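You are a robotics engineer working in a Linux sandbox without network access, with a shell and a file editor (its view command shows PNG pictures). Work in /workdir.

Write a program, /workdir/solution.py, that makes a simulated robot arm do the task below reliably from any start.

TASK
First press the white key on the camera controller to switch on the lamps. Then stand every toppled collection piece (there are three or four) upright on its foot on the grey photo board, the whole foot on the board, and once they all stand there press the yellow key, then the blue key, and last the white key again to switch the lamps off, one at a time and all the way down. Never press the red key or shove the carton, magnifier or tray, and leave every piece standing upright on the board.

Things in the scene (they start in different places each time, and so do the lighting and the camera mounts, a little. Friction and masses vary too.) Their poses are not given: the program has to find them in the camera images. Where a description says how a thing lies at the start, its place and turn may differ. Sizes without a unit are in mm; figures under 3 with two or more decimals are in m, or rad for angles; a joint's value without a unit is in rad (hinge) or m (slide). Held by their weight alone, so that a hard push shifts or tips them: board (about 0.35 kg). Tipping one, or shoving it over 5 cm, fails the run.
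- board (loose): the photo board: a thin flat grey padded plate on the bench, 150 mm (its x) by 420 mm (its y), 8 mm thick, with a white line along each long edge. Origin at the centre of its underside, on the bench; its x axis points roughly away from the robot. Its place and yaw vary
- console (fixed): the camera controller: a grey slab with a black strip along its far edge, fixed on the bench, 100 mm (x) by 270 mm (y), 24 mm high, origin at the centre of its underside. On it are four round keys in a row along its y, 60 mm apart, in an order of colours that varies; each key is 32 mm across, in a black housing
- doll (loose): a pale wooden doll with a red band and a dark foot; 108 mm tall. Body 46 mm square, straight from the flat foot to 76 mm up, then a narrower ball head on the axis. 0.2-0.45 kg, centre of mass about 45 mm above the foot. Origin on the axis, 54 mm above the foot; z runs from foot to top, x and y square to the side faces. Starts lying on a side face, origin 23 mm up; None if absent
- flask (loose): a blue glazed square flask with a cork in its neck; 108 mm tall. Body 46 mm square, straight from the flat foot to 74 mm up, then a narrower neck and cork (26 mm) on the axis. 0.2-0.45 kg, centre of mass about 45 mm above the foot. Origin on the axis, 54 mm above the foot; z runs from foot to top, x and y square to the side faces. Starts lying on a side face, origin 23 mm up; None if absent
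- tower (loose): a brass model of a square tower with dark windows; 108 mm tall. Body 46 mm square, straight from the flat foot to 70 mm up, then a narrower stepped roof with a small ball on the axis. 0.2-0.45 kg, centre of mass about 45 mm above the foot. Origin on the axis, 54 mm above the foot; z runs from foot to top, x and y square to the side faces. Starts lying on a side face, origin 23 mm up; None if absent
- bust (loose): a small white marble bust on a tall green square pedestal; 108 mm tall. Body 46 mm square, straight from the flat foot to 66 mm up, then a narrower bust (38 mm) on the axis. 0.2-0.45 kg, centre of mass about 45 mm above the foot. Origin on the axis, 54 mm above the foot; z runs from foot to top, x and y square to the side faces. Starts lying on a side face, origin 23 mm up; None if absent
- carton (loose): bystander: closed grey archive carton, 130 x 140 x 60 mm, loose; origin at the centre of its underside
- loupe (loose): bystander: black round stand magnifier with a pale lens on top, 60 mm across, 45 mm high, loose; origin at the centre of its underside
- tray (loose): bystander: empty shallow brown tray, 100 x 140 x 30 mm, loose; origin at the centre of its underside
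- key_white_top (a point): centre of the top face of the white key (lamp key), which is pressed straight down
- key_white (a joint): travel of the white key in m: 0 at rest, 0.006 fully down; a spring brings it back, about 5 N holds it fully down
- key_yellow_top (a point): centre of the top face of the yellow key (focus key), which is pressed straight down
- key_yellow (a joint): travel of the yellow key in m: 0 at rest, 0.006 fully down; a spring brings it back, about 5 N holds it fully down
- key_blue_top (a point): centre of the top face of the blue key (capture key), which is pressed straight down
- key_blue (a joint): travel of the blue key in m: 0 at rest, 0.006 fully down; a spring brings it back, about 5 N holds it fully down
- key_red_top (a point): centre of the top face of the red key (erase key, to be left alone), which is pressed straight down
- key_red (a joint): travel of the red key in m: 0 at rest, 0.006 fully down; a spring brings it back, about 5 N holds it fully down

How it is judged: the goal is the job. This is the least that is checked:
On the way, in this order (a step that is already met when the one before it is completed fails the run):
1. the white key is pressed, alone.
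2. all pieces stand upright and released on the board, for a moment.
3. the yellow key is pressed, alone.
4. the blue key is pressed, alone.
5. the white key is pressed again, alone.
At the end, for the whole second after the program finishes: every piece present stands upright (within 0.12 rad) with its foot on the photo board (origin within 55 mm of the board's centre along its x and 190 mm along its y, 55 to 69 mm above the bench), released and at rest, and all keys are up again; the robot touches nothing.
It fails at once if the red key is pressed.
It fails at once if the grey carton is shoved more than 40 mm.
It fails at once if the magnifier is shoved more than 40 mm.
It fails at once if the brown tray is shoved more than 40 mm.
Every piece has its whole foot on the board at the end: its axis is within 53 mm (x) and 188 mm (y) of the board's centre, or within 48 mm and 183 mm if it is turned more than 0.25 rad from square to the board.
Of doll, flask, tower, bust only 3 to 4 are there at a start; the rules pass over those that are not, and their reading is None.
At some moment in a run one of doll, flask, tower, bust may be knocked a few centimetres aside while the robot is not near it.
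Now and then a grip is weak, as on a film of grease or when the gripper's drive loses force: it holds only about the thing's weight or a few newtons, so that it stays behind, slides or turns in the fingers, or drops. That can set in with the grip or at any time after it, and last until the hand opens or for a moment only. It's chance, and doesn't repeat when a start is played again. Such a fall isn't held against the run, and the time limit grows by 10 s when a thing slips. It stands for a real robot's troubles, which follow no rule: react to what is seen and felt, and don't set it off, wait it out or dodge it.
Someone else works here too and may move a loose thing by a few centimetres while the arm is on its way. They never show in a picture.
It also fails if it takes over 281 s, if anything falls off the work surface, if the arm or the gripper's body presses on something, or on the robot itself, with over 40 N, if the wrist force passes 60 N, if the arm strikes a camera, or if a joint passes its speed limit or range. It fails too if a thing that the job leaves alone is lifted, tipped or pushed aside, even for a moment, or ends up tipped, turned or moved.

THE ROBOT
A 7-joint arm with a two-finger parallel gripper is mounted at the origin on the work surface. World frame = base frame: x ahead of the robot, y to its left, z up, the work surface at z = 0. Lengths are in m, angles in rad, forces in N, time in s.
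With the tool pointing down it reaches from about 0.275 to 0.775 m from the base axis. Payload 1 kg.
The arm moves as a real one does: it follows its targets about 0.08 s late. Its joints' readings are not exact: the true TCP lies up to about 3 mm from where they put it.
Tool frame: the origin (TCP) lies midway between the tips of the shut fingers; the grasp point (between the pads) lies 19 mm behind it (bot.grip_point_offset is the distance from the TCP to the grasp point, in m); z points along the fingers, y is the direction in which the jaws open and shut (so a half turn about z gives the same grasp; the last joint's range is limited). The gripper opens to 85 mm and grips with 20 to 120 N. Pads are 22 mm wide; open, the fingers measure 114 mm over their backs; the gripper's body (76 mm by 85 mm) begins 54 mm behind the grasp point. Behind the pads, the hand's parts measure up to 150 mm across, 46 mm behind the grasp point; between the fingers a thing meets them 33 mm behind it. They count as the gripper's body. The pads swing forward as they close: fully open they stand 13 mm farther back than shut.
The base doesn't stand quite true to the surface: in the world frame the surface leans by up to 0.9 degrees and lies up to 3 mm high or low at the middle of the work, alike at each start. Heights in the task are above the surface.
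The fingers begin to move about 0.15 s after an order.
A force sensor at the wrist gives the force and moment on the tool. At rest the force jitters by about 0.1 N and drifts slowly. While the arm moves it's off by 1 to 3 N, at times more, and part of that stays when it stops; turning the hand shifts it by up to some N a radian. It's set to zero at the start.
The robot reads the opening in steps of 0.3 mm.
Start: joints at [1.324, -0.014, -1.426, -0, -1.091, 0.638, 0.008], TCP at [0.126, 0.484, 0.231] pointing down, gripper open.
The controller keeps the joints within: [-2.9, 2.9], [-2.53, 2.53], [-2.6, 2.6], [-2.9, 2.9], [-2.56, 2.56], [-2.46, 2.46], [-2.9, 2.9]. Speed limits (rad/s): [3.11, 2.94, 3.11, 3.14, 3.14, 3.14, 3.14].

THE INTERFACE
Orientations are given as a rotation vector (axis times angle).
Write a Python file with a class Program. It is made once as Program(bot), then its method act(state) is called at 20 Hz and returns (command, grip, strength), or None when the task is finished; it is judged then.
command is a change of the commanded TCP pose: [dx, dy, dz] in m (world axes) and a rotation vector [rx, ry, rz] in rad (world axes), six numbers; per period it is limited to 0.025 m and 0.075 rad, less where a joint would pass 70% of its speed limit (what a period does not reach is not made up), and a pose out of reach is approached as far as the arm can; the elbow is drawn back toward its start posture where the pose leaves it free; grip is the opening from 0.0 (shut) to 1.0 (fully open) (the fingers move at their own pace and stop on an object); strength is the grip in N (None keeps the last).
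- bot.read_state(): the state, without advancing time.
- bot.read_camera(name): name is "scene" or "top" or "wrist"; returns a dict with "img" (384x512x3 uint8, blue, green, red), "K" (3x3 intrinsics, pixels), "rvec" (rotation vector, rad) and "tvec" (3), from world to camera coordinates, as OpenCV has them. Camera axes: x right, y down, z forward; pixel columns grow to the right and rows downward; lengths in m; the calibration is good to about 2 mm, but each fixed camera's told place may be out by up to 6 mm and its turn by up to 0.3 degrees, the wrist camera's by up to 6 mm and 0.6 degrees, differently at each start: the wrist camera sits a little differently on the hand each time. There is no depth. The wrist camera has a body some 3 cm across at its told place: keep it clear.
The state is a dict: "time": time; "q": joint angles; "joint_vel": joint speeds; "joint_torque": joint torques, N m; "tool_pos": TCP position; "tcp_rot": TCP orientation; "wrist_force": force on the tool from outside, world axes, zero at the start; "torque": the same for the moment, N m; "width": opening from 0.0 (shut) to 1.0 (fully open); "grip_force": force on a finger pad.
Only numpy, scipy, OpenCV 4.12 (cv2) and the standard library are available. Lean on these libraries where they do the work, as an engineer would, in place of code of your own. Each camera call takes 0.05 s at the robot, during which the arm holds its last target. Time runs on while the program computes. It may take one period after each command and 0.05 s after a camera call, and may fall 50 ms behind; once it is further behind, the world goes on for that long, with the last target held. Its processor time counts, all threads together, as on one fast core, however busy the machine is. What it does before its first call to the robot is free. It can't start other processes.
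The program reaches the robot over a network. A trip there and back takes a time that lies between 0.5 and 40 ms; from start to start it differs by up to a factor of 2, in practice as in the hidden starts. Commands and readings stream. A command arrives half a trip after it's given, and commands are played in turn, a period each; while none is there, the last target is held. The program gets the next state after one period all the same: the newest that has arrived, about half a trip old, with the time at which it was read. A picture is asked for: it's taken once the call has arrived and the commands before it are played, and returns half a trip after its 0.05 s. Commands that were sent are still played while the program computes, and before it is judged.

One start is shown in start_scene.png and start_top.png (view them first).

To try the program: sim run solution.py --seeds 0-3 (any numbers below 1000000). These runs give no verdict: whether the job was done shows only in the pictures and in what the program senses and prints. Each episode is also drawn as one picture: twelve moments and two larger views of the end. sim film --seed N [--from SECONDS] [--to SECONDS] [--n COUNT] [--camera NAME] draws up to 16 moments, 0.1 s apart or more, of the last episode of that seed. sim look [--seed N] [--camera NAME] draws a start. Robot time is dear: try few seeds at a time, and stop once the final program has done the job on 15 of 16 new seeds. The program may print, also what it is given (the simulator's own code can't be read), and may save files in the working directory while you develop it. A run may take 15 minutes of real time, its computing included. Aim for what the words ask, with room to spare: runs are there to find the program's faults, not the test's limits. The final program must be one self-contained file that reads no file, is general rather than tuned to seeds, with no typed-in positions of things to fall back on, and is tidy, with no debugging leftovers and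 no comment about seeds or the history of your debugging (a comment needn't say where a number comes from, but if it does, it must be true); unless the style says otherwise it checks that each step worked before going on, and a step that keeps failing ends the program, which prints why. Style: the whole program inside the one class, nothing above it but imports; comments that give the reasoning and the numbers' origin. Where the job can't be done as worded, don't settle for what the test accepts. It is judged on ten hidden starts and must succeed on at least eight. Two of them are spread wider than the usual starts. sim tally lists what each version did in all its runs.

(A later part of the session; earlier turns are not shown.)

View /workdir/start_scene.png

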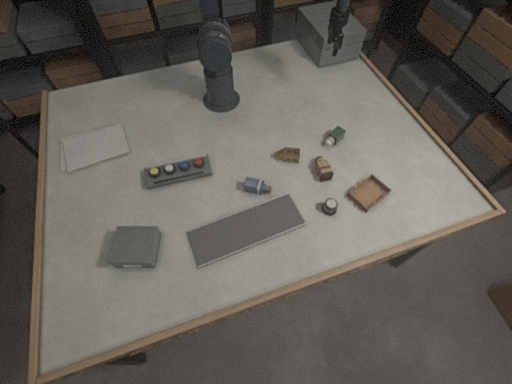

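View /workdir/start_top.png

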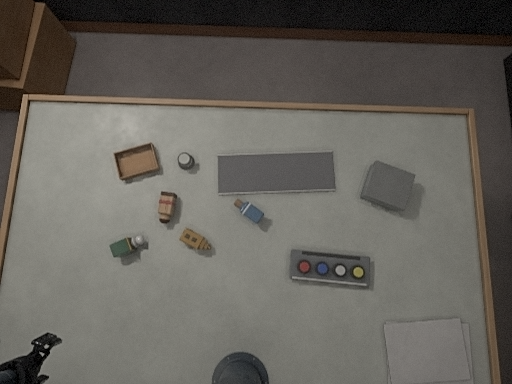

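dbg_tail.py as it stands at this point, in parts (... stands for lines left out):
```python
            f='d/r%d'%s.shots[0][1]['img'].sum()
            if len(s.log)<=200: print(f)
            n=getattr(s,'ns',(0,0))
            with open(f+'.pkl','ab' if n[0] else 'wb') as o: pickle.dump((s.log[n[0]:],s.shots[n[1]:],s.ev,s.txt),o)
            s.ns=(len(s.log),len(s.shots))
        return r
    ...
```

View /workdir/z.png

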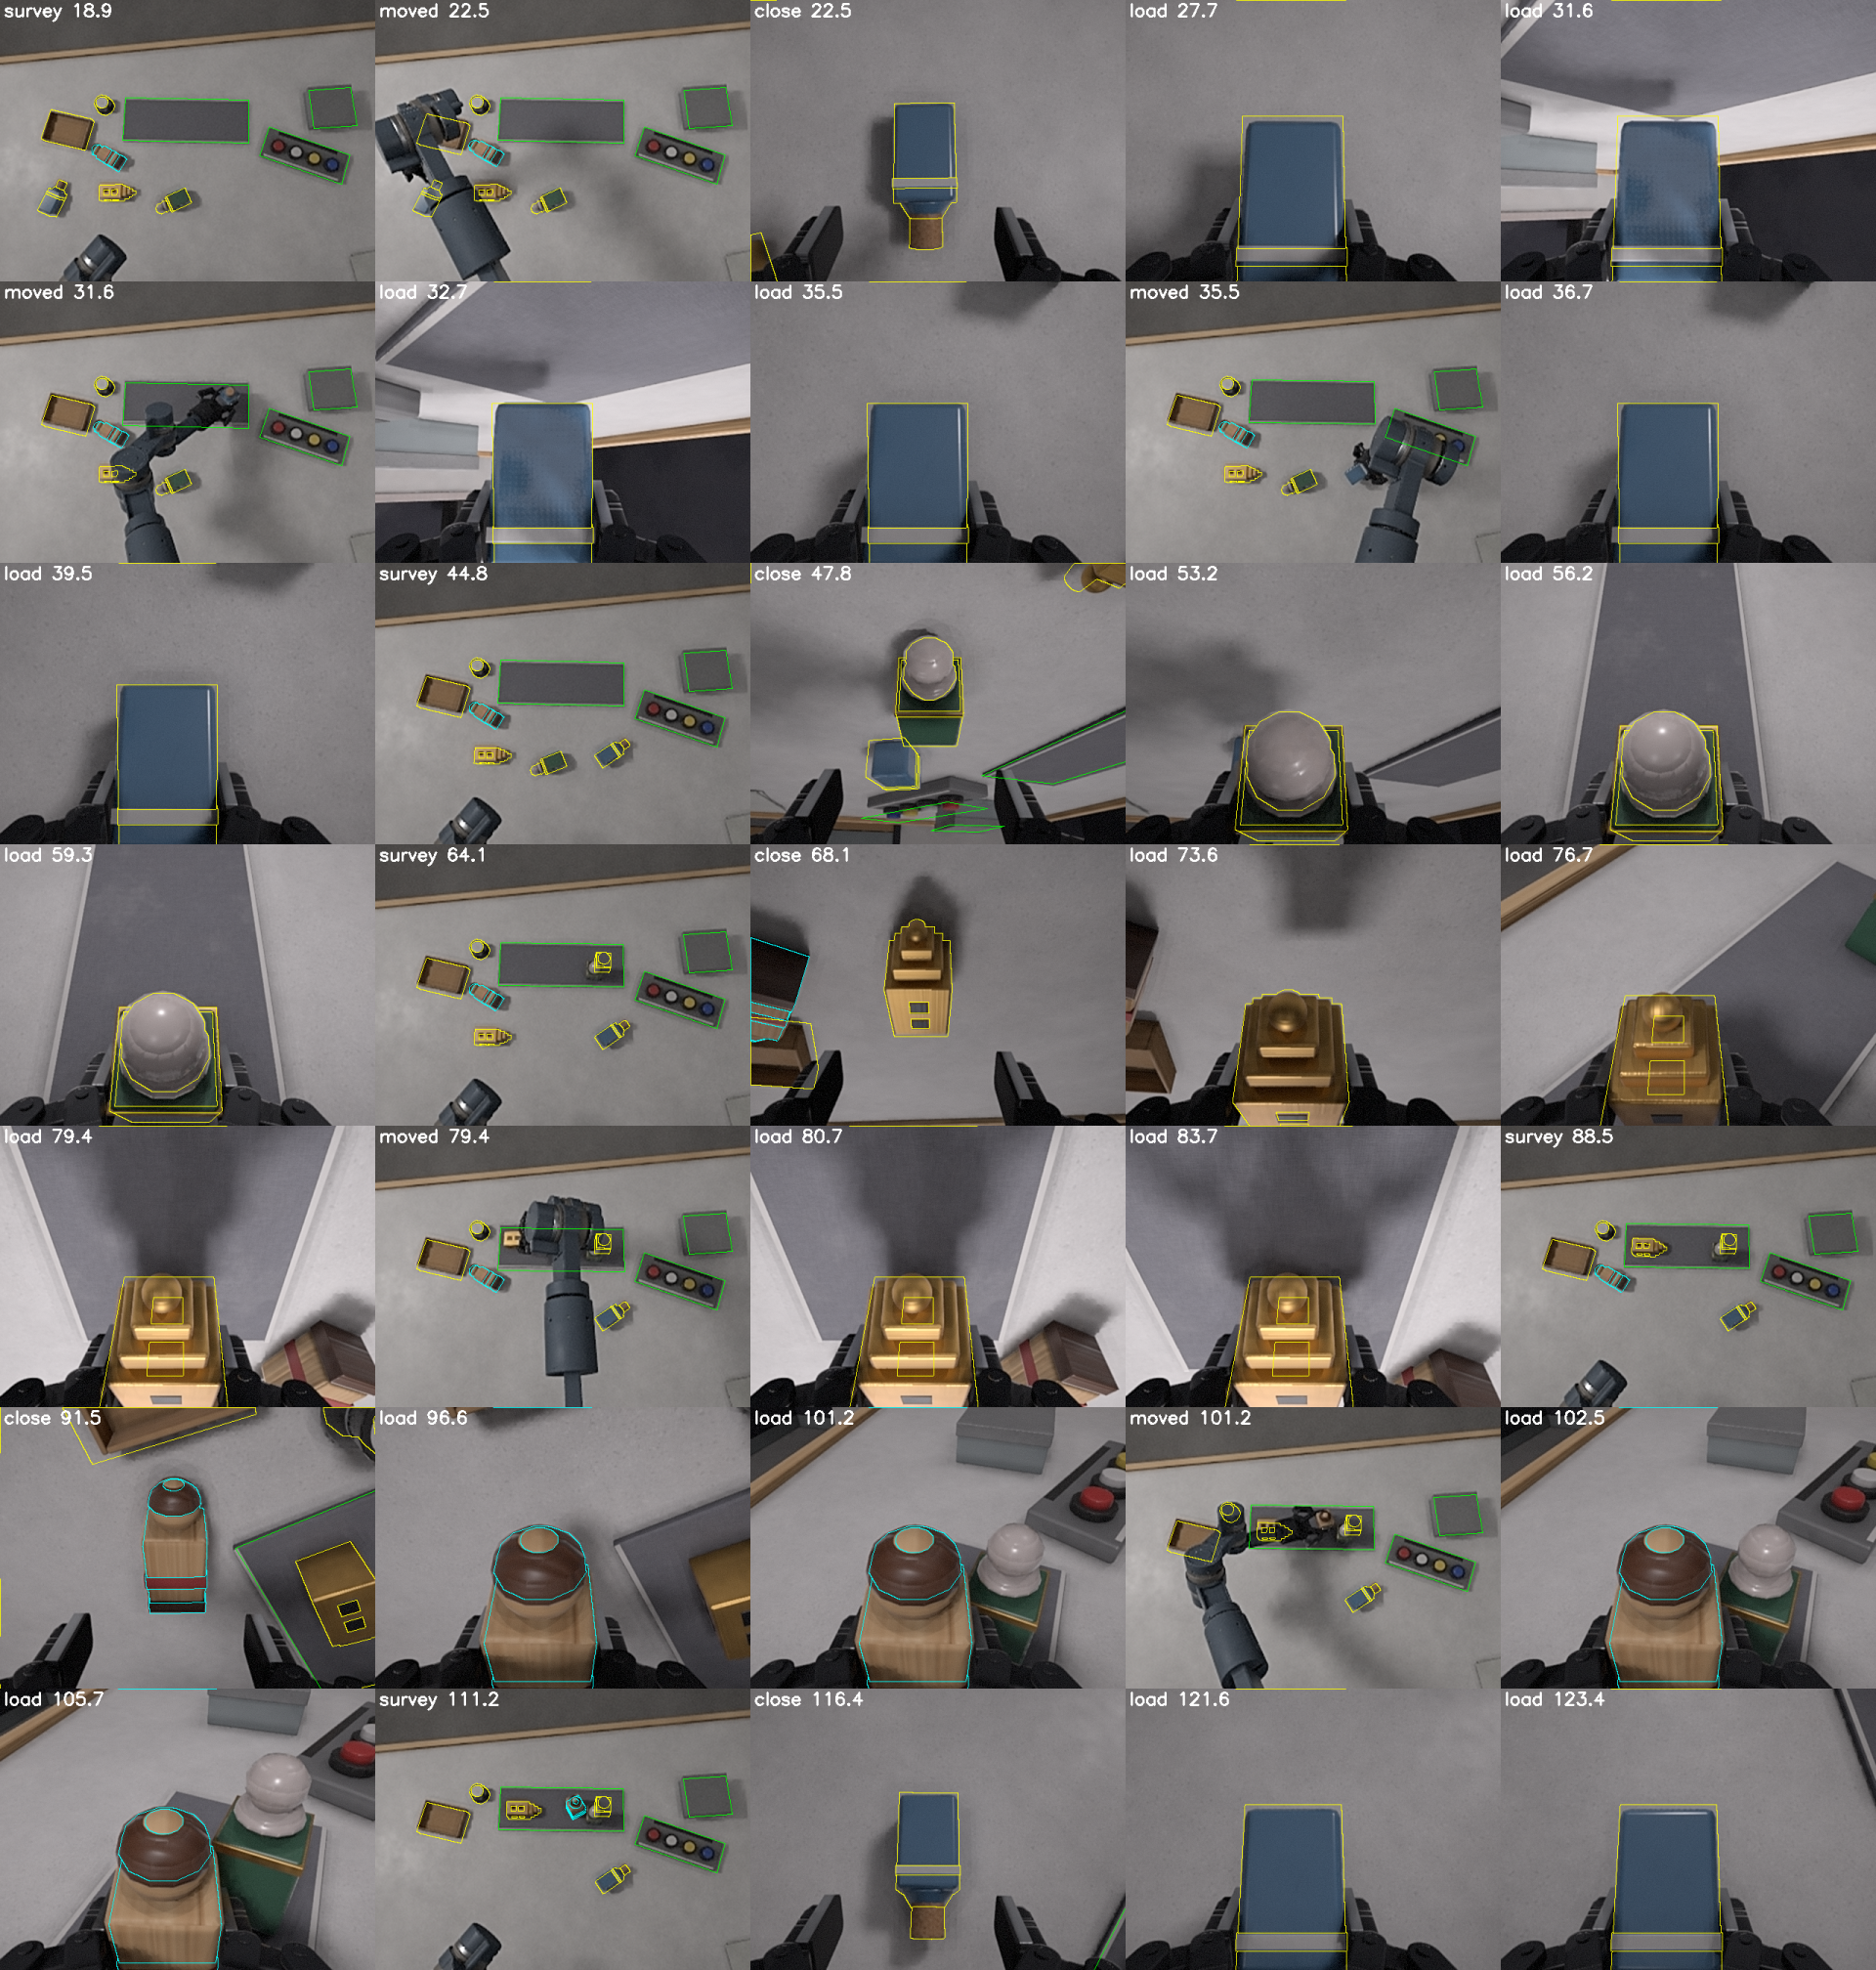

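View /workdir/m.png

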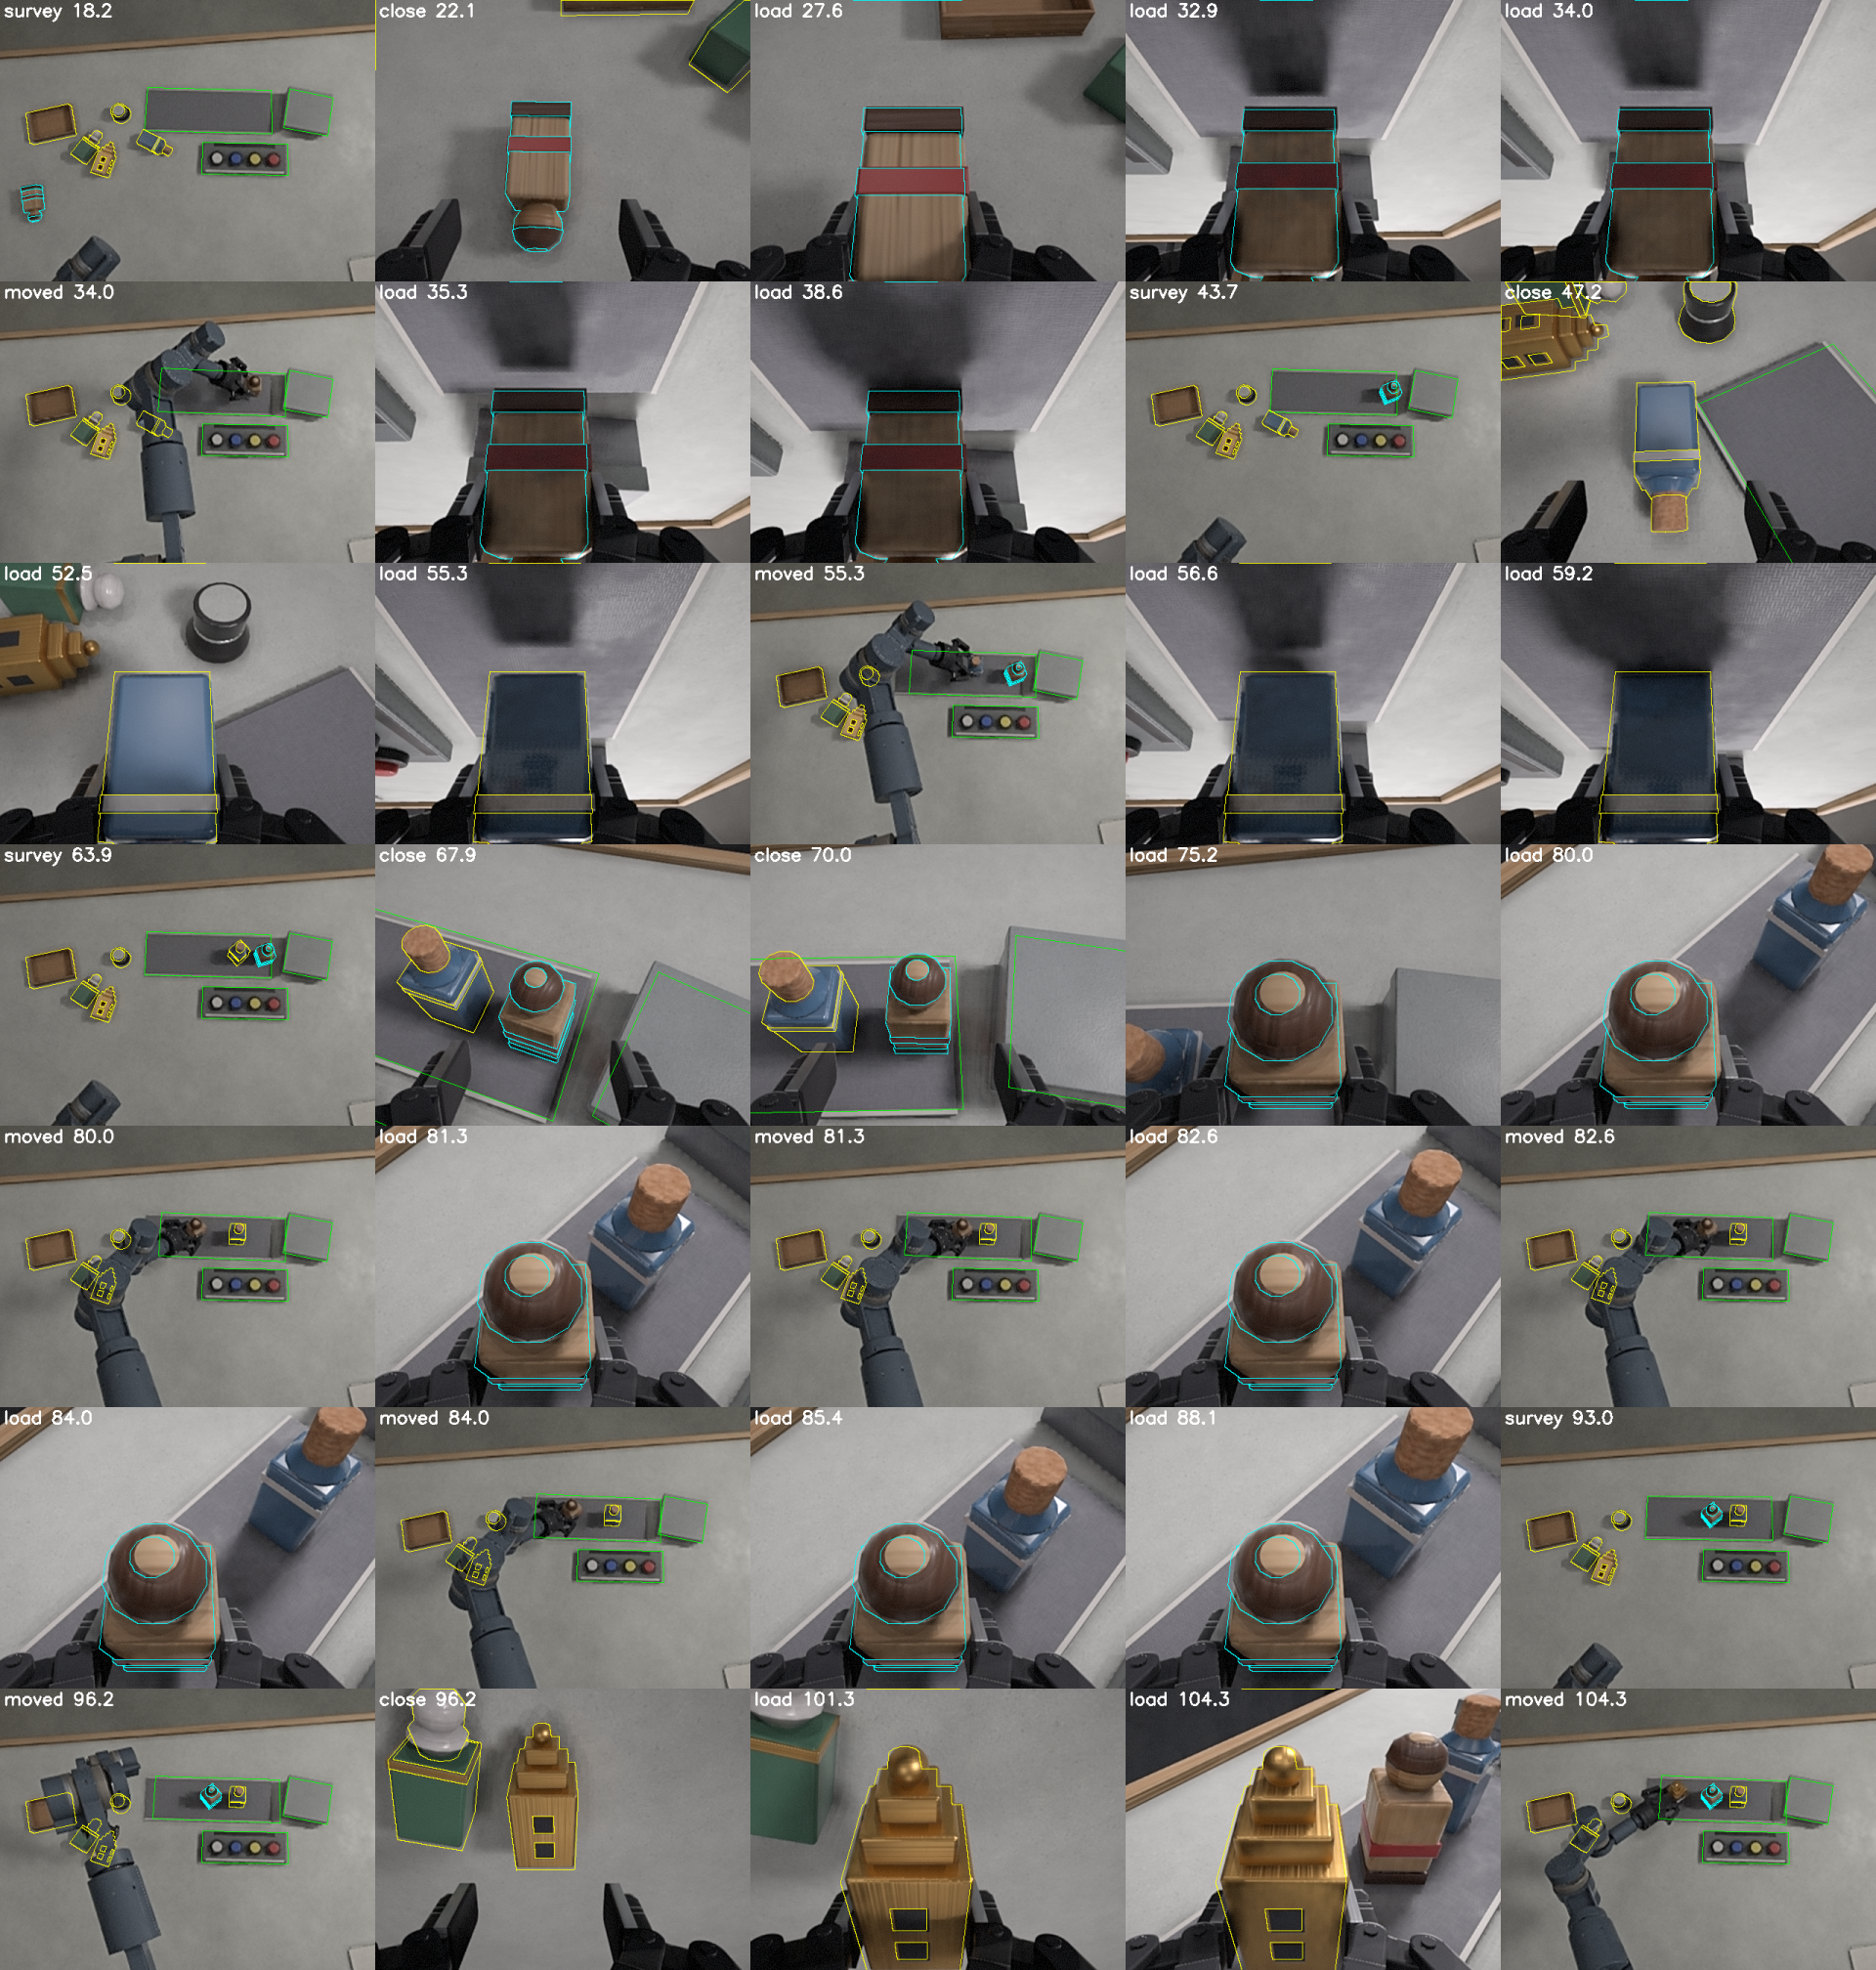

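```bash
cd /workdir; grep -c "def " solution.py; grep "    def " solution.py | sort | uniq -d; cat > e.py <<'E'
from ed import *
f='solution.py'
# --- slips
between(f,'    def look_at_load','    def solve_mount','''    def load_edges(self, view, name, hold):
        """The level edges of a held piece in a wrist picture. Any slip moves them up or down, whereas
        a change of light only alters their strength, which is therefore capped."""
        a, b, light = cv2.split(view.colour)
        slope = cv2.Sobel(cv2.merge([3 * a, 3 * b, np.log(light)]), -1, 0, 1, scale=1 / 8)
        edges = np.minimum(np.linalg.norm(cv2.blur(slope, (7, 1)), axis=2), .06)
        outline = self.draw(name, view.hand @ self.frame(hold), view.P, view.eye, light.shape)
        inside = cv2.erode(cv2.dilate(outline, np.ones((21, 1))), np.ones((1, 25))) > 0
        return (edges - cv2.blur(edges, (1, 31)))[inside]

    def look_at_load(self, name, hold):
        """A piece's pose in the fingers: `hold` itself if it has not slipped, None if it is gone.
        Between the pads it can only slide in their plane and turn about the jaw axis."""
        if self.width() < .01:
            return None
        view = self.look("wrist")
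        before, now = (self.load_edges(each, name, hold) for each in (self.load_view, view))
        if before @ now > 0.5 * np.linalg.norm(before) * np.linalg.norm(now):
            return hold
        self.load_view = view
        grasp = np.array([0, 0, self.bot.grip_point_offset])
        centre = self.transform(view.hand, grasp[None])[0]
        close = self.scorer(name, [view], centre, carrier=view.hand)
        # The wrist camera sees only one end of the piece; the fixed ones rule out gross mistakes.
        far = self.scorer(name, [self.look("top"), self.look("scene")], centre, carrier=view.hand)

        def score(pose):
            return close(pose) + 0.7 * far(pose)

        fits = []
        for turn, slide in itertools.product((0, -.4, .4, -.8, .8, -1.3, 1.3), (0, .015)):
            place = grasp + self.frame([0, 0, 0, 0, turn])[:3, :3] @ (hold[:3] - grasp) - slide * view.hand[2, :3]
            fits.append(self.polish(score, np.r_[place, 0, hold[4] + turn], [.006, 0, -.006, 0, .15], .3))
        value, seen = self.polish(score, max(fits, key=lambda fit: fit[0])[1], [.003, 0, .003, 0, .08])
        if value < 0.05:
            return None
        slipped = np.any(np.abs(seen - hold)[[0, 2, 4]] > (.005, .005, .1)) and score(hold) < value - .06
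        return seen if slipped else hold

''')
sub(f,'''        hold, drop = grip.hold, None
''','''        hold, drop = grip.hold, None
        self.load_view = self.look("wrist")
''')
sub(f,'''        self.unseen, self.gripped = set(), set()
''','''        self.unseen, self.gripped = set(), set()
        self.load_view = None
''')
sub(f,'seen is not hold or self.check_moved():','seen is not hold or (attempt < 5 and self.check_moved()):')
sub(f,'''            gain["window"] = 3.5 * np.clip((1 - light / (around + .01)) / .25, 0, 1) - 1.5
''','''            # Close up the windows are grey; from afar they blur into spots of darker brass.
            window = np.clip((1 - light / (around + .01)) / .25, 0, 1) * (grey if cell < .001 else 1)
            gain["window"] = 3.5 * window - 1.5
''')
sub(f,'''[(4, "blue", 0, 57, 22.5, 22.5), (4, "pale", 57, 64, 23, 23), (4, "blue", 64, 74, 22.5, 22.5),
                  (12,''','''[(4, "blue", 0, 3, 19, 22), (4, "blue", 3, 56, 22, 22), (4, "pale", 56, 63, 23, 23),
                  (4, "blue", 63, 74, 22, 22), (12,''')
# --- board
sub(f,'''            images.append(cv2.merge([np.log(light), self.unclaimed(view, name) * (np.hypot(a, b) < .13)]))''',
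'''            images.append(cv2.merge([np.log(light), 8 * b, self.unclaimed(view, name) * (np.hypot(a, b) < .13)]))''')
between(f,'                    rise = np.roll(flat','                    length =','''                    rise = np.roll(flat[..., :2], -step, 1 - k) - np.roll(flat[..., :2], step, 1 - k)
                    rise = np.clip(rise, -.08, .3) if name == "board" else np.minimum(np.abs(rise), .15)
                    rise = (rise[..., 0] + rise[..., 1]) * (flat[..., 2] > .99)
''')
between(f,'                    along = cv2.blur','                    shift = np.eye','''                    along = cv2.blur(rise, (length, 1) if k else (1, length), borderType=cv2.BORDER_CONSTANT)
''')
sub(f,'darker inside). Each step in brightness is capped','darker and bluer inside). Each step is capped')
sub(f,'''                _, value, _, at = cv2.minMaxLoc(response)
''','''                if name in self.things and cell > .004:
                    # With an end hidden by the arm a shadow may fit as well, so favour the old place.
                    row, column = np.array(response.shape) // 2
                    response[row - 1:row + 2, column - 1:column + 2] *= 1.15
                _, value, _, at = cv2.minMaxLoc(response)
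''')
sub(f,'half, yaws = close + .03, yaw','half, yaws = close + .02, yaw')
sub(f,'> (.008, .008, .04))]','> (.010, .012, .05))]')
# --- cameras
between(f,'        views = [self.look("top"), self.look("scene")]\n        consoles','        yield from self.press("white")\n        # A','''        top = self.look("top")
        sighted = self.things["console"] = self.find_console(top)
        self.keys = self.key_order(top)
        self.survey()
        self.align_scene_camera()
        yield from self.calibrate()
        # Now that the console is known exactly, its first sighting tells the fixed cameras' error.
        error = self.things["console"] - sighted
        for camera in self.camera_shift:
            self.camera_shift[camera] = self.camera_shift[camera] + error[:3] * [1, 1, 0]
        for name in set(self.things) - {"console"}:
            self.things[name] = self.things[name] + error * [1, 1, 0, 0, 0]
''')
between(f,'    def align_cameras','    def calibrate','''    def align_scene_camera(self):
        """Shifts the scene camera so that it sees the coloured things where the top camera does."""
        views, differences = [self.look("top"), self.look("scene")], []
        for name in set(self.models) & set(self.things):
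            pose = self.things[name]
            top, scene = (self.polish(self.scorer(name, [view], pose), pose, [.005, .005, 0, .05, 0])[1]
                          for view in views)
            differences.append((top - scene)[:3])
            self.things[name] = top
        if differences:
            self.camera_shift["scene"] = np.median(differences, axis=0)

''')
sub(f,'''            # Less evidence will do for a thing that is still as it was.
            if name in self.things and np.linalg.norm((pose - self.things[name])[:3]) < .018:
                value += .15
''','''            # Less evidence will do for a piece known to exist, and for a thing that is where it was.
            value += .12 * (name in self.gripped)
            value += .12 * (name in self.things and np.linalg.norm((pose - self.things[name])[:3]) < .018)
''')
sub(f,'''            if value > self.SEEN and score(last) < 0.85 * score(pose) - .03:''','''            apart = np.linalg.norm((pose - last)[:3]) > .008
            if value > self.SEEN and apart and score(last) < 0.9 * score(pose) - .05:''')
sub(f,'''                name = min(names, key=lambda name: 4 * tries[name] + (grips[name][0].cost if grips[name] else 15))''',
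'''                name = min(names, key=lambda name: (name not in self.unseen or tries[name] > 1,
                                                    4 * tries[name] + (grips[name][0].cost if grips[name] else 15)))''')
sub(f,'# The easiest first: taking it away makes room round the others.','# First one that has to be looked for, then the easiest: taking it makes room for the rest.')
# --- places
between(f,'        """Poses to stand a piece on the board','    def bench_spots','''        """Poses to stand a piece on the board, with costs. Best are four places on its centre line,
        90 mm apart, which leave room for the fingers and 5 cm to spare at the ends. The console's end
        is filled first, so that nothing is carried over a standing piece."""
        board = self.things["board"]
        far_end = np.sign(self.on_board(self.things["console"])[1])
        places = [(0, step) for step in range(-7, 8)] + list(itertools.product((-1, 1), range(-6, 7, 2)))
        spots = []
        for row, step in places:
            pose = self.resting(name, board[:2] + self.frame(board)[:2, :2] @ [.0225 * row, .0225 * step], board[3])
            cost = 3 * (step % 4 != 2) + 4 * abs(row) + 2 * (abs(step) > 6) + 0.5 * (7 - far_end * step)
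            spots += [(cost + 0.7 * abs(np.sin(2 * turn)), pose + [0, 0, 0, turn, 0])
                      for turn in np.arange(-9, 10) * np.pi / 8]
        return spots

''')
sub(f,'''Head outward at mid reach
        is the easiest to take up again."""''','''At mid reach with the head
        to the arm's left it can be taken with any lean, as the wrist motor then swings up."""''')
sub(f,'3 * max(0, -np.cos(turn) * np.sign(hold[4]))','4 * (1 - np.sin(turn) * np.sign(hold[4]))')
between(f,'        spheres = self.hand_spheres(self.RELEASE_OPENING)','    def plan_carry','''        # Leaning towards the base spares reach, but keep some 0.6 rad off the singular lean.
        inward = -np.sin(hands[:, 4]) * np.cos(hands[:, 3] - np.arctan2(hands[:, 1], hands[:, 0]))
        off = np.arccos(np.minimum(1, inward * np.sin(self.SINGULAR_LEAN)
                                   + np.cos(hands[:, 4]) * np.cos(self.SINGULAR_LEAN)))
        costs = (costs + 3 * np.linalg.norm(hands[:, :2] - start[:2], axis=1) + 0.5 * np.abs(hands[:, 3] - start[3])
                 - 1.5 * inward + 8 * np.maximum(0, .6 - off))
        wrists = hands[:, :3] + self.LINKS[6, 2] * self.frame(hands)[:, :3, 2]
        in_reach = np.linalg.norm(wrists - self.LINKS[1], axis=1) < self.LINKS[2:6, 2].sum() - .03
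        spheres, load = self.hand_spheres(self.RELEASE_OPENING), self.piece_spheres(name, hold)
        best = None
        for k in sorted(np.flatnonzero(in_reach & (off > .15)), key=costs.__getitem__):
            if best and best.cost < costs[k] + 0.1:
                break
            # The piece keeps 12 mm more than the hand, to leave room for gripping it or its neighbour.
            gap = self.clearance(hands[k], load, [name] + ["board"] * int(self.done(pieces[k])))[0] - .012
            if gap < .006:
                continue
            way = self.approach(hands[k])
            gap = min(gap, self.clearance(way, spheres, [name]).min(), self.headroom(hands[k], spheres)[0] + .005)
            cost = costs[k] + 3 * self.risk(gap)
            if (gap > .006 and (best is None or cost < best.cost)
                    and all(self.joints_for(pose) is not None for pose in way[::-2])):
                best = SimpleNamespace(cost=cost, hand=hands[k], piece=pieces[k])
        return best

''')
sub('dbg_tail.py',"""with open(f+'.pkl','ab' if n[0] else 'wb') as o""","""with open(f+'_%05d.part'%n[0],'wb') as o""")
sub('go.sh',"os.replace(f+'.pkl',f'd/run{s}.pkl')","os.system(f'cat {f}_*.part > d/run{s}.pkl; rm {f}_*.part')")
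E
python3 e.py
cat > t4.py <<'E'
from rv import *
for seed in sys.argv[1:]:
  L,S,E,T,p,view=load(seed);ref=None
  e=E[0];p.camera_shift={'top':np.zeros(3),'scene':np.zeros(3)};p.things=dict(e[3]);p.bot.D.update({S[i][0]:S[i][1] for i in e[2]});p.survey();p.align_scene_camera();rel=p.camera_shift['scene'];print('scene shift',rel,e[5])
  B=None
  for e in E:
    if e[0]=='survey': ref=None
    if e[0]=='load':
        v=view(e,e[2][0]);n,h,r=e[7]
        if ref is None: ref=v;h0=h
        a,b=p.load_edges(ref,n,h0),p.load_edges(v,n,h0);c=lambda a,b:round(float(a@b/np.linalg.norm(a)/np.linalg.norm(b)),2);o=[c(a,b)];col=v.colour
        sc=p.scorer(n,[v],p.transform(v.hand,np.array([[0,0,.0187]]))[0],carrier=v.hand)
        val,x=max((p.polish(sc,h0+[0,0,0,0,t],[.005,0,-.005,0,.12]) for t in (0,.4,-.4,.8,-.8,-1.3)),key=lambda f:f[0])
        for s in (3,6,12,25,40): v.colour=np.roll(col,-s,0);o.append(c(a,p.load_edges(v,n,h0)))
        v.colour=col
        print(seed,round(e[1],1),n,round(h0[4],2),o,round(sc(h0),2),round(val,2),(x-h0)[[0,2,4]])
    if e[0] in('survey','moved') and e[1]>12:
        e[5]['scene']=e[5]['top']+rel
        V=[view(e,i) for i in e[2]]
        if B is None: B=p.find_slab('board',V)
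        p.things['board']=B;d=p.find_slab('board',V)-B
        if np.abs(d[:2]).max()>.004: print('  board',round(e[1],1),d)
        if e[0]=='survey':
            st=[n for n in p.PIECES if n in p.things and not p.things.pop(n)[4]]
            print('  standing',round(e[1]),{n:[(round(float(s),2),int(x[4])) for s,x in p.candidates(n,V,p.FIELD,1)] for n in st})
E
python3 t4.py 1 2 12; python3 pl.py | cut -c1-190 | tail -25
```

```text
92
        def respond(centre, half, yaw, cell):
scene shift [-0.0072  0.0091  0.    ] {'top': array([0., 0., 0.]), 'scene': array([-0.0138,  0.0101,  0.    ])}
  standing 19 {}
1 27.2 doll 0.95 [1.0, 0.3, -0.02, -0.28, 0.02, -0.01] 0.41 0.48 [-0.0004  0.0034  0.0261]
1 31.6 doll 0.95 [0.55, 0.41, 0.1, -0.27, 0.01, -0.01] 0.34 0.41 [0.0001 0.0039 0.0232]
1 34.9 doll 0.95 [0.54, 0.41, 0.08, -0.27, 0.02, -0.01] 0.34 0.39 [0.0003 0.0039 0.0181]
  standing 40 {'doll': [(0.42, 0)]}
1 54.8 tower -0.81 [1.0, 0.58, 0.06, -0.54, 0.29, -0.17] 0.65 0.67 [-0.0015  0.0004  0.0704]
1 60.3 tower -0.81 [0.89, 0.51, 0.0, -0.53, 0.33, -0.16] 0.65 0.67 [-0.0018 -0.0012  0.0332]
1 63.1 tower -0.81 [0.89, 0.54, 0.08, -0.49, 0.29, -0.15] 0.63 0.65 [-0.0021 -0.0014  0.0432]
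  standing 68 {'doll': [(0.28, 0)], 'tower': [(0.45, 0)]}
1 76.3 flask 1.31 [1.0, 0.32, -0.18, -0.24, -0.16, 0.07] 0.43 0.44 [-0.0014 -0.0049 -0.0306]
1 79.8 flask 1.31 [0.64, 0.28, -0.22, -0.21, -0.18, 0.07] 0.6 0.62 [ 0.0018 -0.0029 -0.0907]
1 81.1 flask 1.31 [0.65, 0.28, -0.22, -0.21, -0.18, 0.08] 0.6 0.62 [ 0.001  -0.0037 -0.0784]
1 84.0 flask 1.31 [0.65, 0.25, -0.24, -0.19, -0.19, 0.08] 0.59 0.62 [ 0.0015 -0.003  -0.0806]
  standing 90 {'doll': [(0.43, 0)], 'flask': [(0.3, 0)], 'tower': [(0.47, 0)]}
1 97.2 bust 0.95 [1.0, 0.35, 0.04, -0.33, 0.11, -0.03] 0.11 0.2 [ 0.0066  0.0017 -0.107 ]
1 100.4 bust 0.95 [0.61, 0.47, 0.2, -0.3, 0.02, 0.02] 0.12 0.21 [ 0.0052  0.0002 -0.1005]
1 103.3 bust 0.95 [0.6, 0.46, 0.18, -0.3, 0.05, 0.0] 0.12 0.21 [ 0.006   0.0012 -0.1012]
  standing 108 {'doll': [(0.43, 0)], 'flask': [(0.31, 0)], 'tower': [(0.43, 0)], 'bust': [(0.35, 0)]}
  standing 116 {'doll': [(0.26, 0)], 'flask': [(0.34, 0)], 'tower': [(0.45, 0)], 'bust': [(0.37, 0)]}
  standing 122 {'doll': [(0.22, 0)], 'flask': [(0.33, 0)], 'tower': [(0.52, 0)], 'bust': [(0.37, 0)]}
  standing 129 {'doll': [(0.43, 0)], 'flask': [(0.34, 0)], 'tower': [(0.48, 0)], 'bust': [(0.37, 0)]}
scene shift [ 0.0094 -0.0032  0.    ] {'top': array([0., 0., 0.]), 'scene': array([-0.0001, -0.0051,  0.    ])}
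  standing 19 {}
2 27.7 flask -1.07 [1.0, 0.51, -0.08, -0.52, 0.33, 0.02] 0.55 0.58 [-0.0025 -0.0083 -0.1733]
2 31.6 flask -1.07 [0.73, 0.43, -0.07, -0.5, 0.4, -0.08] 0.55 0.58 [-0.0007 -0.0076 -0.235 ]
2 32.7 flask -1.07 [0.76, 0.47, -0.03, -0.5, 0.39, -0.08] 0.55 0.57 [-0.0032 -0.0029  0.0562]
2 35.5 flask -1.07 [0.9, 0.51, -0.07, -0.54, 0.38, -0.04] 0.55 0.58 [-0.0019 -0.0091 -0.1935]
2 36.7 flask -1.07 [0.9, 0.51, -0.07, -0.54, 0.39, -0.05] 0.55 0.58 [-0.0019 -0.009  -0.1937]
2 39.5 flask -1.07 [0.9, 0.52, -0.05, -0.54, 0.38, -0.04] 0.56 0.58 [-0.0018 -0.0098 -0.2574]
  standing 45 {}
2 53.2 bust 0.81 [1.0, 0.32, -0.03, -0.26, 0.08, 0.03] 0.09 0.17 [ 0.0022  0.0047 -0.0251]
2 56.2 bust 0.81 [0.52, 0.33, -0.0, -0.2, 0.18, -0.02] 0.07 0.18 [ 0.0028  0.0032 -0.0769]
2 59.3 bust 0.81 [0.51, 0.29, 0.01, -0.17, 0.16, 0.01] 0.07 0.18 [ 0.0028  0.0032 -0.0769]
  standing 64 {'bust': [(0.06, 0)]}
2 73.6 tower 0.95 [1.0, 0.32, -0.13, -0.26, 0.06, 0.11] 0.43 0.46 [ 0.      0.0019 -0.0074]
2 76.7 tower 0.95 [0.57, 0.36, -0.06, -0.23, -0.09, 0.14] 0.42 0.45 [-0.0016  0.0005  0.0143]
2 79.4 tower 0.95 [0.68, 0.34, -0.08, -0.28, 0.0, 0.11] 0.43 0.45 [-0.0006  0.0012 -0.0058]
2 80.7 tower 0.95 [0.68, 0.34, -0.08, -0.28, 0.01, 0.12] 0.43 0.46 [-0.0008  0.0013  0.0121]
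2 83.7 tower 0.95 [0.65, 0.3, -0.11, -0.27, -0.02, 0.12] 0.43 0.45 [-0.001   0.0003  0.0104]
  standing 89 {'bust': [(0.08, 0)]}
2 96.6 doll 1.19 [1.0, 0.3, -0.09, -0.28, 0.0, 0.0] 0.45 0.53 [0.0011 0.0063 0.0134]
2 101.2 doll 1.19 [0.61, 0.3, -0.03, -0.15, -0.02, 0.06] 0.44 0.52 [0.0014 0.006  0.0074]
2 102.5 doll 1.19 [0.61, 0.3, -0.03, -0.15, -0.03, 0.06] 0.44 0.52 [0.0012 0.0058 0.005 ]
2 105.7 doll 1.19 [0.6, 0.29, -0.06, -0.16, -0.0, 0.06] 0.44 0.52 [0.0015 0.006  0.0071]
  standing 111 {'doll': [(0.52, 0)], 'bust': [(0.15, 0)]}
2 121.6 flask -0.97 [1.0, 0.54, -0.15, -0.59, 0.49, -0.1] 0.58 0.6 [ 0.0008 -0.0074 -0.3376]
2 123.4 flask -0.97 [0.86, 0.58, 0.01, -0.57, 0.5, -0.11] 0.57 0.6 [ 0.0009 -0.0073 -0.339 ]
2 126.4 flask -0.97 [0.86, 0.6, 0.04, -0.58, 0.52, -0.12] 0.57 0.59 [ 0.0009 -0.0073 -0.339 ]
  standing 132 {'doll': [(0.52, 0)], 'bust': [(0.13, 0)]}
  standing 138 {'doll': [(0.52, 0)], 'bust': [(0.13, 0)]}
2 146.2 tower -0.95 [1.0, 0.59, 0.02, -0.52, 0.21, -0.29] 0.67 0.68 [-0.0013  0.0007  0.0676]
2 149.1 tower -0.95 [0.89, 0.46, -0.1, -0.5, 0.19, -0.29] 0.68 0.69 [0.0001 0.0035 0.0859]
2 150.5 tower -0.95 [0.89, 0.47, -0.1, -0.5, 0.19, -0.29] 0.69 0.69 [0.     0.0037 0.0913]
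2 153.2 tower -0.95 [0.8, 0.49, 0.04, -0.38, 0.14, -0.29] 0.67 0.67 [-0.0009  0.0027  0.0932]
  standing 158 {'doll': [(0.52, 0)], 'tower': [(0.45, 0)], 'bust': [(0.14, 0)]}
2 167.3 flask 0.97 [1.0, 0.2, -0.08, -0.24, -0.0, 0.07] 0.34 0.35 [-0.0011 -0.0001  0.0088]
2 168.4 flask 0.97 [0.78, 0.21, -0.03, -0.23, 0.01, 0.07] 0.35 0.36 [-0.0009 -0.0003  0.0015]
2 171.3 flask 0.97 [0.77, 0.22, -0.03, -0.21, -0.02, 0.08] 0.36 0.36 [-0.0003  0.0009  0.0076]
  standing 176 {'doll': [(0.53, 0)], 'tower': [(0.47, 0)], 'bust': [(0.14, 0)]}
scene shift [-0.0042  0.0057  0.    ] {'top': array([0., 0., 0.]), 'scene': array([-0.0113,  0.0064,  0.    ])}
  standing 18 {}
12 27.6 doll -0.81 [1.0, 0.52, 0.07, -0.45, -0.07, 0.11] 0.76 0.77 [0.0012 0.0032 0.0567]
12 32.9 doll -0.81 [0.21, -0.09, -0.21, -0.28, 0.18, -0.0] 0.59 0.7 [-0.003  -0.0107  0.0288]
12 34.0 doll -0.81 [0.24, -0.08, -0.23, -0.31, 0.19, -0.02] 0.59 0.7 [-0.0013 -0.0045  0.0894]
12 35.3 doll -0.81 [0.21, -0.09, -0.22, -0.28, 0.19, -0.03] 0.6 0.71 [-0.0016 -0.0055  0.0829]
12 38.6 doll -0.81 [0.23, -0.06, -0.19, -0.3, 0.19, -0.01] 0.59 0.7 [-0.002  -0.0052  0.1135]
  standing 44 {'doll': [(0.41, 0)]}
12 52.5 flask -0.81 [1.0, 0.52, 0.01, -0.46, 0.25, 0.06] 0.53 0.55 [-0.0018 -0.0073 -0.1428]
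12 55.3 flask -0.81 [0.76, 0.41, -0.07, -0.35, 0.16, 0.05] 0.52 0.53 [-0.0019 -0.0084 -0.1464]
12 56.6 flask -0.81 [0.76, 0.45, -0.02, -0.37, 0.18, 0.03] 0.52 0.53 [-0.002  -0.0082 -0.1447]
12 59.2 flask -0.81 [0.65, 0.36, -0.03, -0.31, 0.07, 0.08] 0.53 0.55 [-0.0018 -0.0093 -0.1935]
  standing 64 {'doll': [(0.43, 0)], 'flask': [(0.06, 0)]}
12 75.2 doll 0.81 [1.0, 0.44, 0.01, -0.34, 0.01, -0.09] 0.4 0.43 [-0.0014 -0.0039 -0.0086]
12 80.0 doll 0.81 [0.75, 0.38, 0.0, -0.31, 0.02, -0.08] 0.39 0.42 [-0.0016 -0.0041 -0.0045]
12 81.3 doll 0.81 [0.75, 0.39, 0.01, -0.33, 0.03, -0.07] 0.39 0.42 [-0.0016 -0.0041 -0.0045]
12 82.6 doll 0.81 [0.75, 0.38, 0.0, -0.32, 0.03, -0.07] 0.39 0.43 [-0.0016 -0.0041 -0.0045]
12 84.0 doll 0.81 [0.75, 0.38, 0.01, -0.31, 0.02, -0.07] 0.39 0.43 [-0.0014 -0.004  -0.0067]
12 85.4 doll 0.81 [0.75, 0.38, 0.01, -0.33, 0.03, -0.06] 0.39 0.42 [-0.0016 -0.0041 -0.0045]
12 88.1 doll 0.81 [0.73, 0.36, -0.02, -0.33, 0.06, -0.09] 0.39 0.42 [-0.002  -0.0037 -0.0021]
  standing 93 {'doll': [(0.44, 0)], 'flask': [(0.01, 0)]}
12 101.3 tower 1.19 [1.0, 0.33, -0.09, -0.3, -0.08, 0.01] 0.71 0.72 [-0.0017 -0.0007  0.0028]
12 104.3 tower 1.19 [0.42, 0.39, 0.09, -0.32, 0.16, 0.04] 0.7 0.73 [-0.0026 -0.0019  0.012 ]
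12 105.7 tower 1.19 [0.41, 0.4, 0.1, -0.33, 0.17, 0.04] 0.7 0.73 [-0.0026 -0.0019  0.012 ]
12 108.9 tower 1.19 [0.44, 0.41, 0.11, -0.32, 0.17, 0.07] 0.69 0.71 [-0.0026 -0.002   0.0069]
  standing 115 {'doll': [(0.42, 0)], 'flask': [(0.02, 0)], 'tower': [(0.15, 0)]}
12 122.9 bust 1.27 [1.0, 0.35, -0.08, -0.33, 0.01, 0.07] 0.31 0.35 [-0.0008 -0.0027 -0.0833]
12 125.1 bust 1.27 [0.8, 0.36, -0.05, -0.31, 0.02, 0.07] 0.32 0.35 [-0.0009 -0.0034 -0.0934]
12 126.2 bust 1.27 [0.8, 0.36, -0.06, -0.3, 0.02, 0.08] 0.31 0.35 [-0.0009 -0.0034 -0.0934]
12 127.4 bust 1.27 [0.81, 0.36, -0.06, -0.31, 0.03, 0.08] 0.31 0.35 [-0.0009 -0.0035 -0.0978]
12 128.5 bust 1.27 [0.8, 0.36, -0.06, -0.31, 0.02, 0.08] 0.31 0.35 [-0.0009 -0.0034 -0.0934]
12 129.7 bust 1.27 [0.8, 0.36, -0.06, -0.31, 0.02, 0.08] 0.31 0.35 [-0.0009 -0.0034 -0.0934]
12 130.8 bust 1.27 [0.8, 0.36, -0.06, -0.31, 0.02, 0.07] 0.31 0.35 [-0.0009 -0.0035 -0.0978]
12 131.9 bust 1.27 [0.8, 0.36, -0.06, -0.31, 0.03, 0.08] 0.31 0.35 [-0.0009 -0.0034 -0.0934]
12 133.1 bust 1.27 [0.8, 0.36, -0.06, -0.3, 0.01, 0.08] 0.31 0.35 [-0.0009 -0.0034 -0.0934]
  standing 143 {'doll': [(0.42, 0)], 'flask': [(0.02, 0)], 'tower': [(0.15, 0)]}
12 151.6 bust 0.67 [1.0, 0.31, -0.06, -0.28, -0.02, 0.06] 0.07 0.13 [ 0.0026  0.0053 -0.0041]
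Traceback (most recent call last):
  File "/workdir/pl.py", line 5, in <module>
    p=Program(Bot(D)); V=[p.look('top'),p.look('scene')];C=[p.find_console(v) for v in V];p.things['console']=C[0];p.align_cameras(C);p.survey()
                                                                                                                   ^^^^^^^^^^^^^^^
AttributeError: 'Program' object has no attribute 'align_cameras'
```

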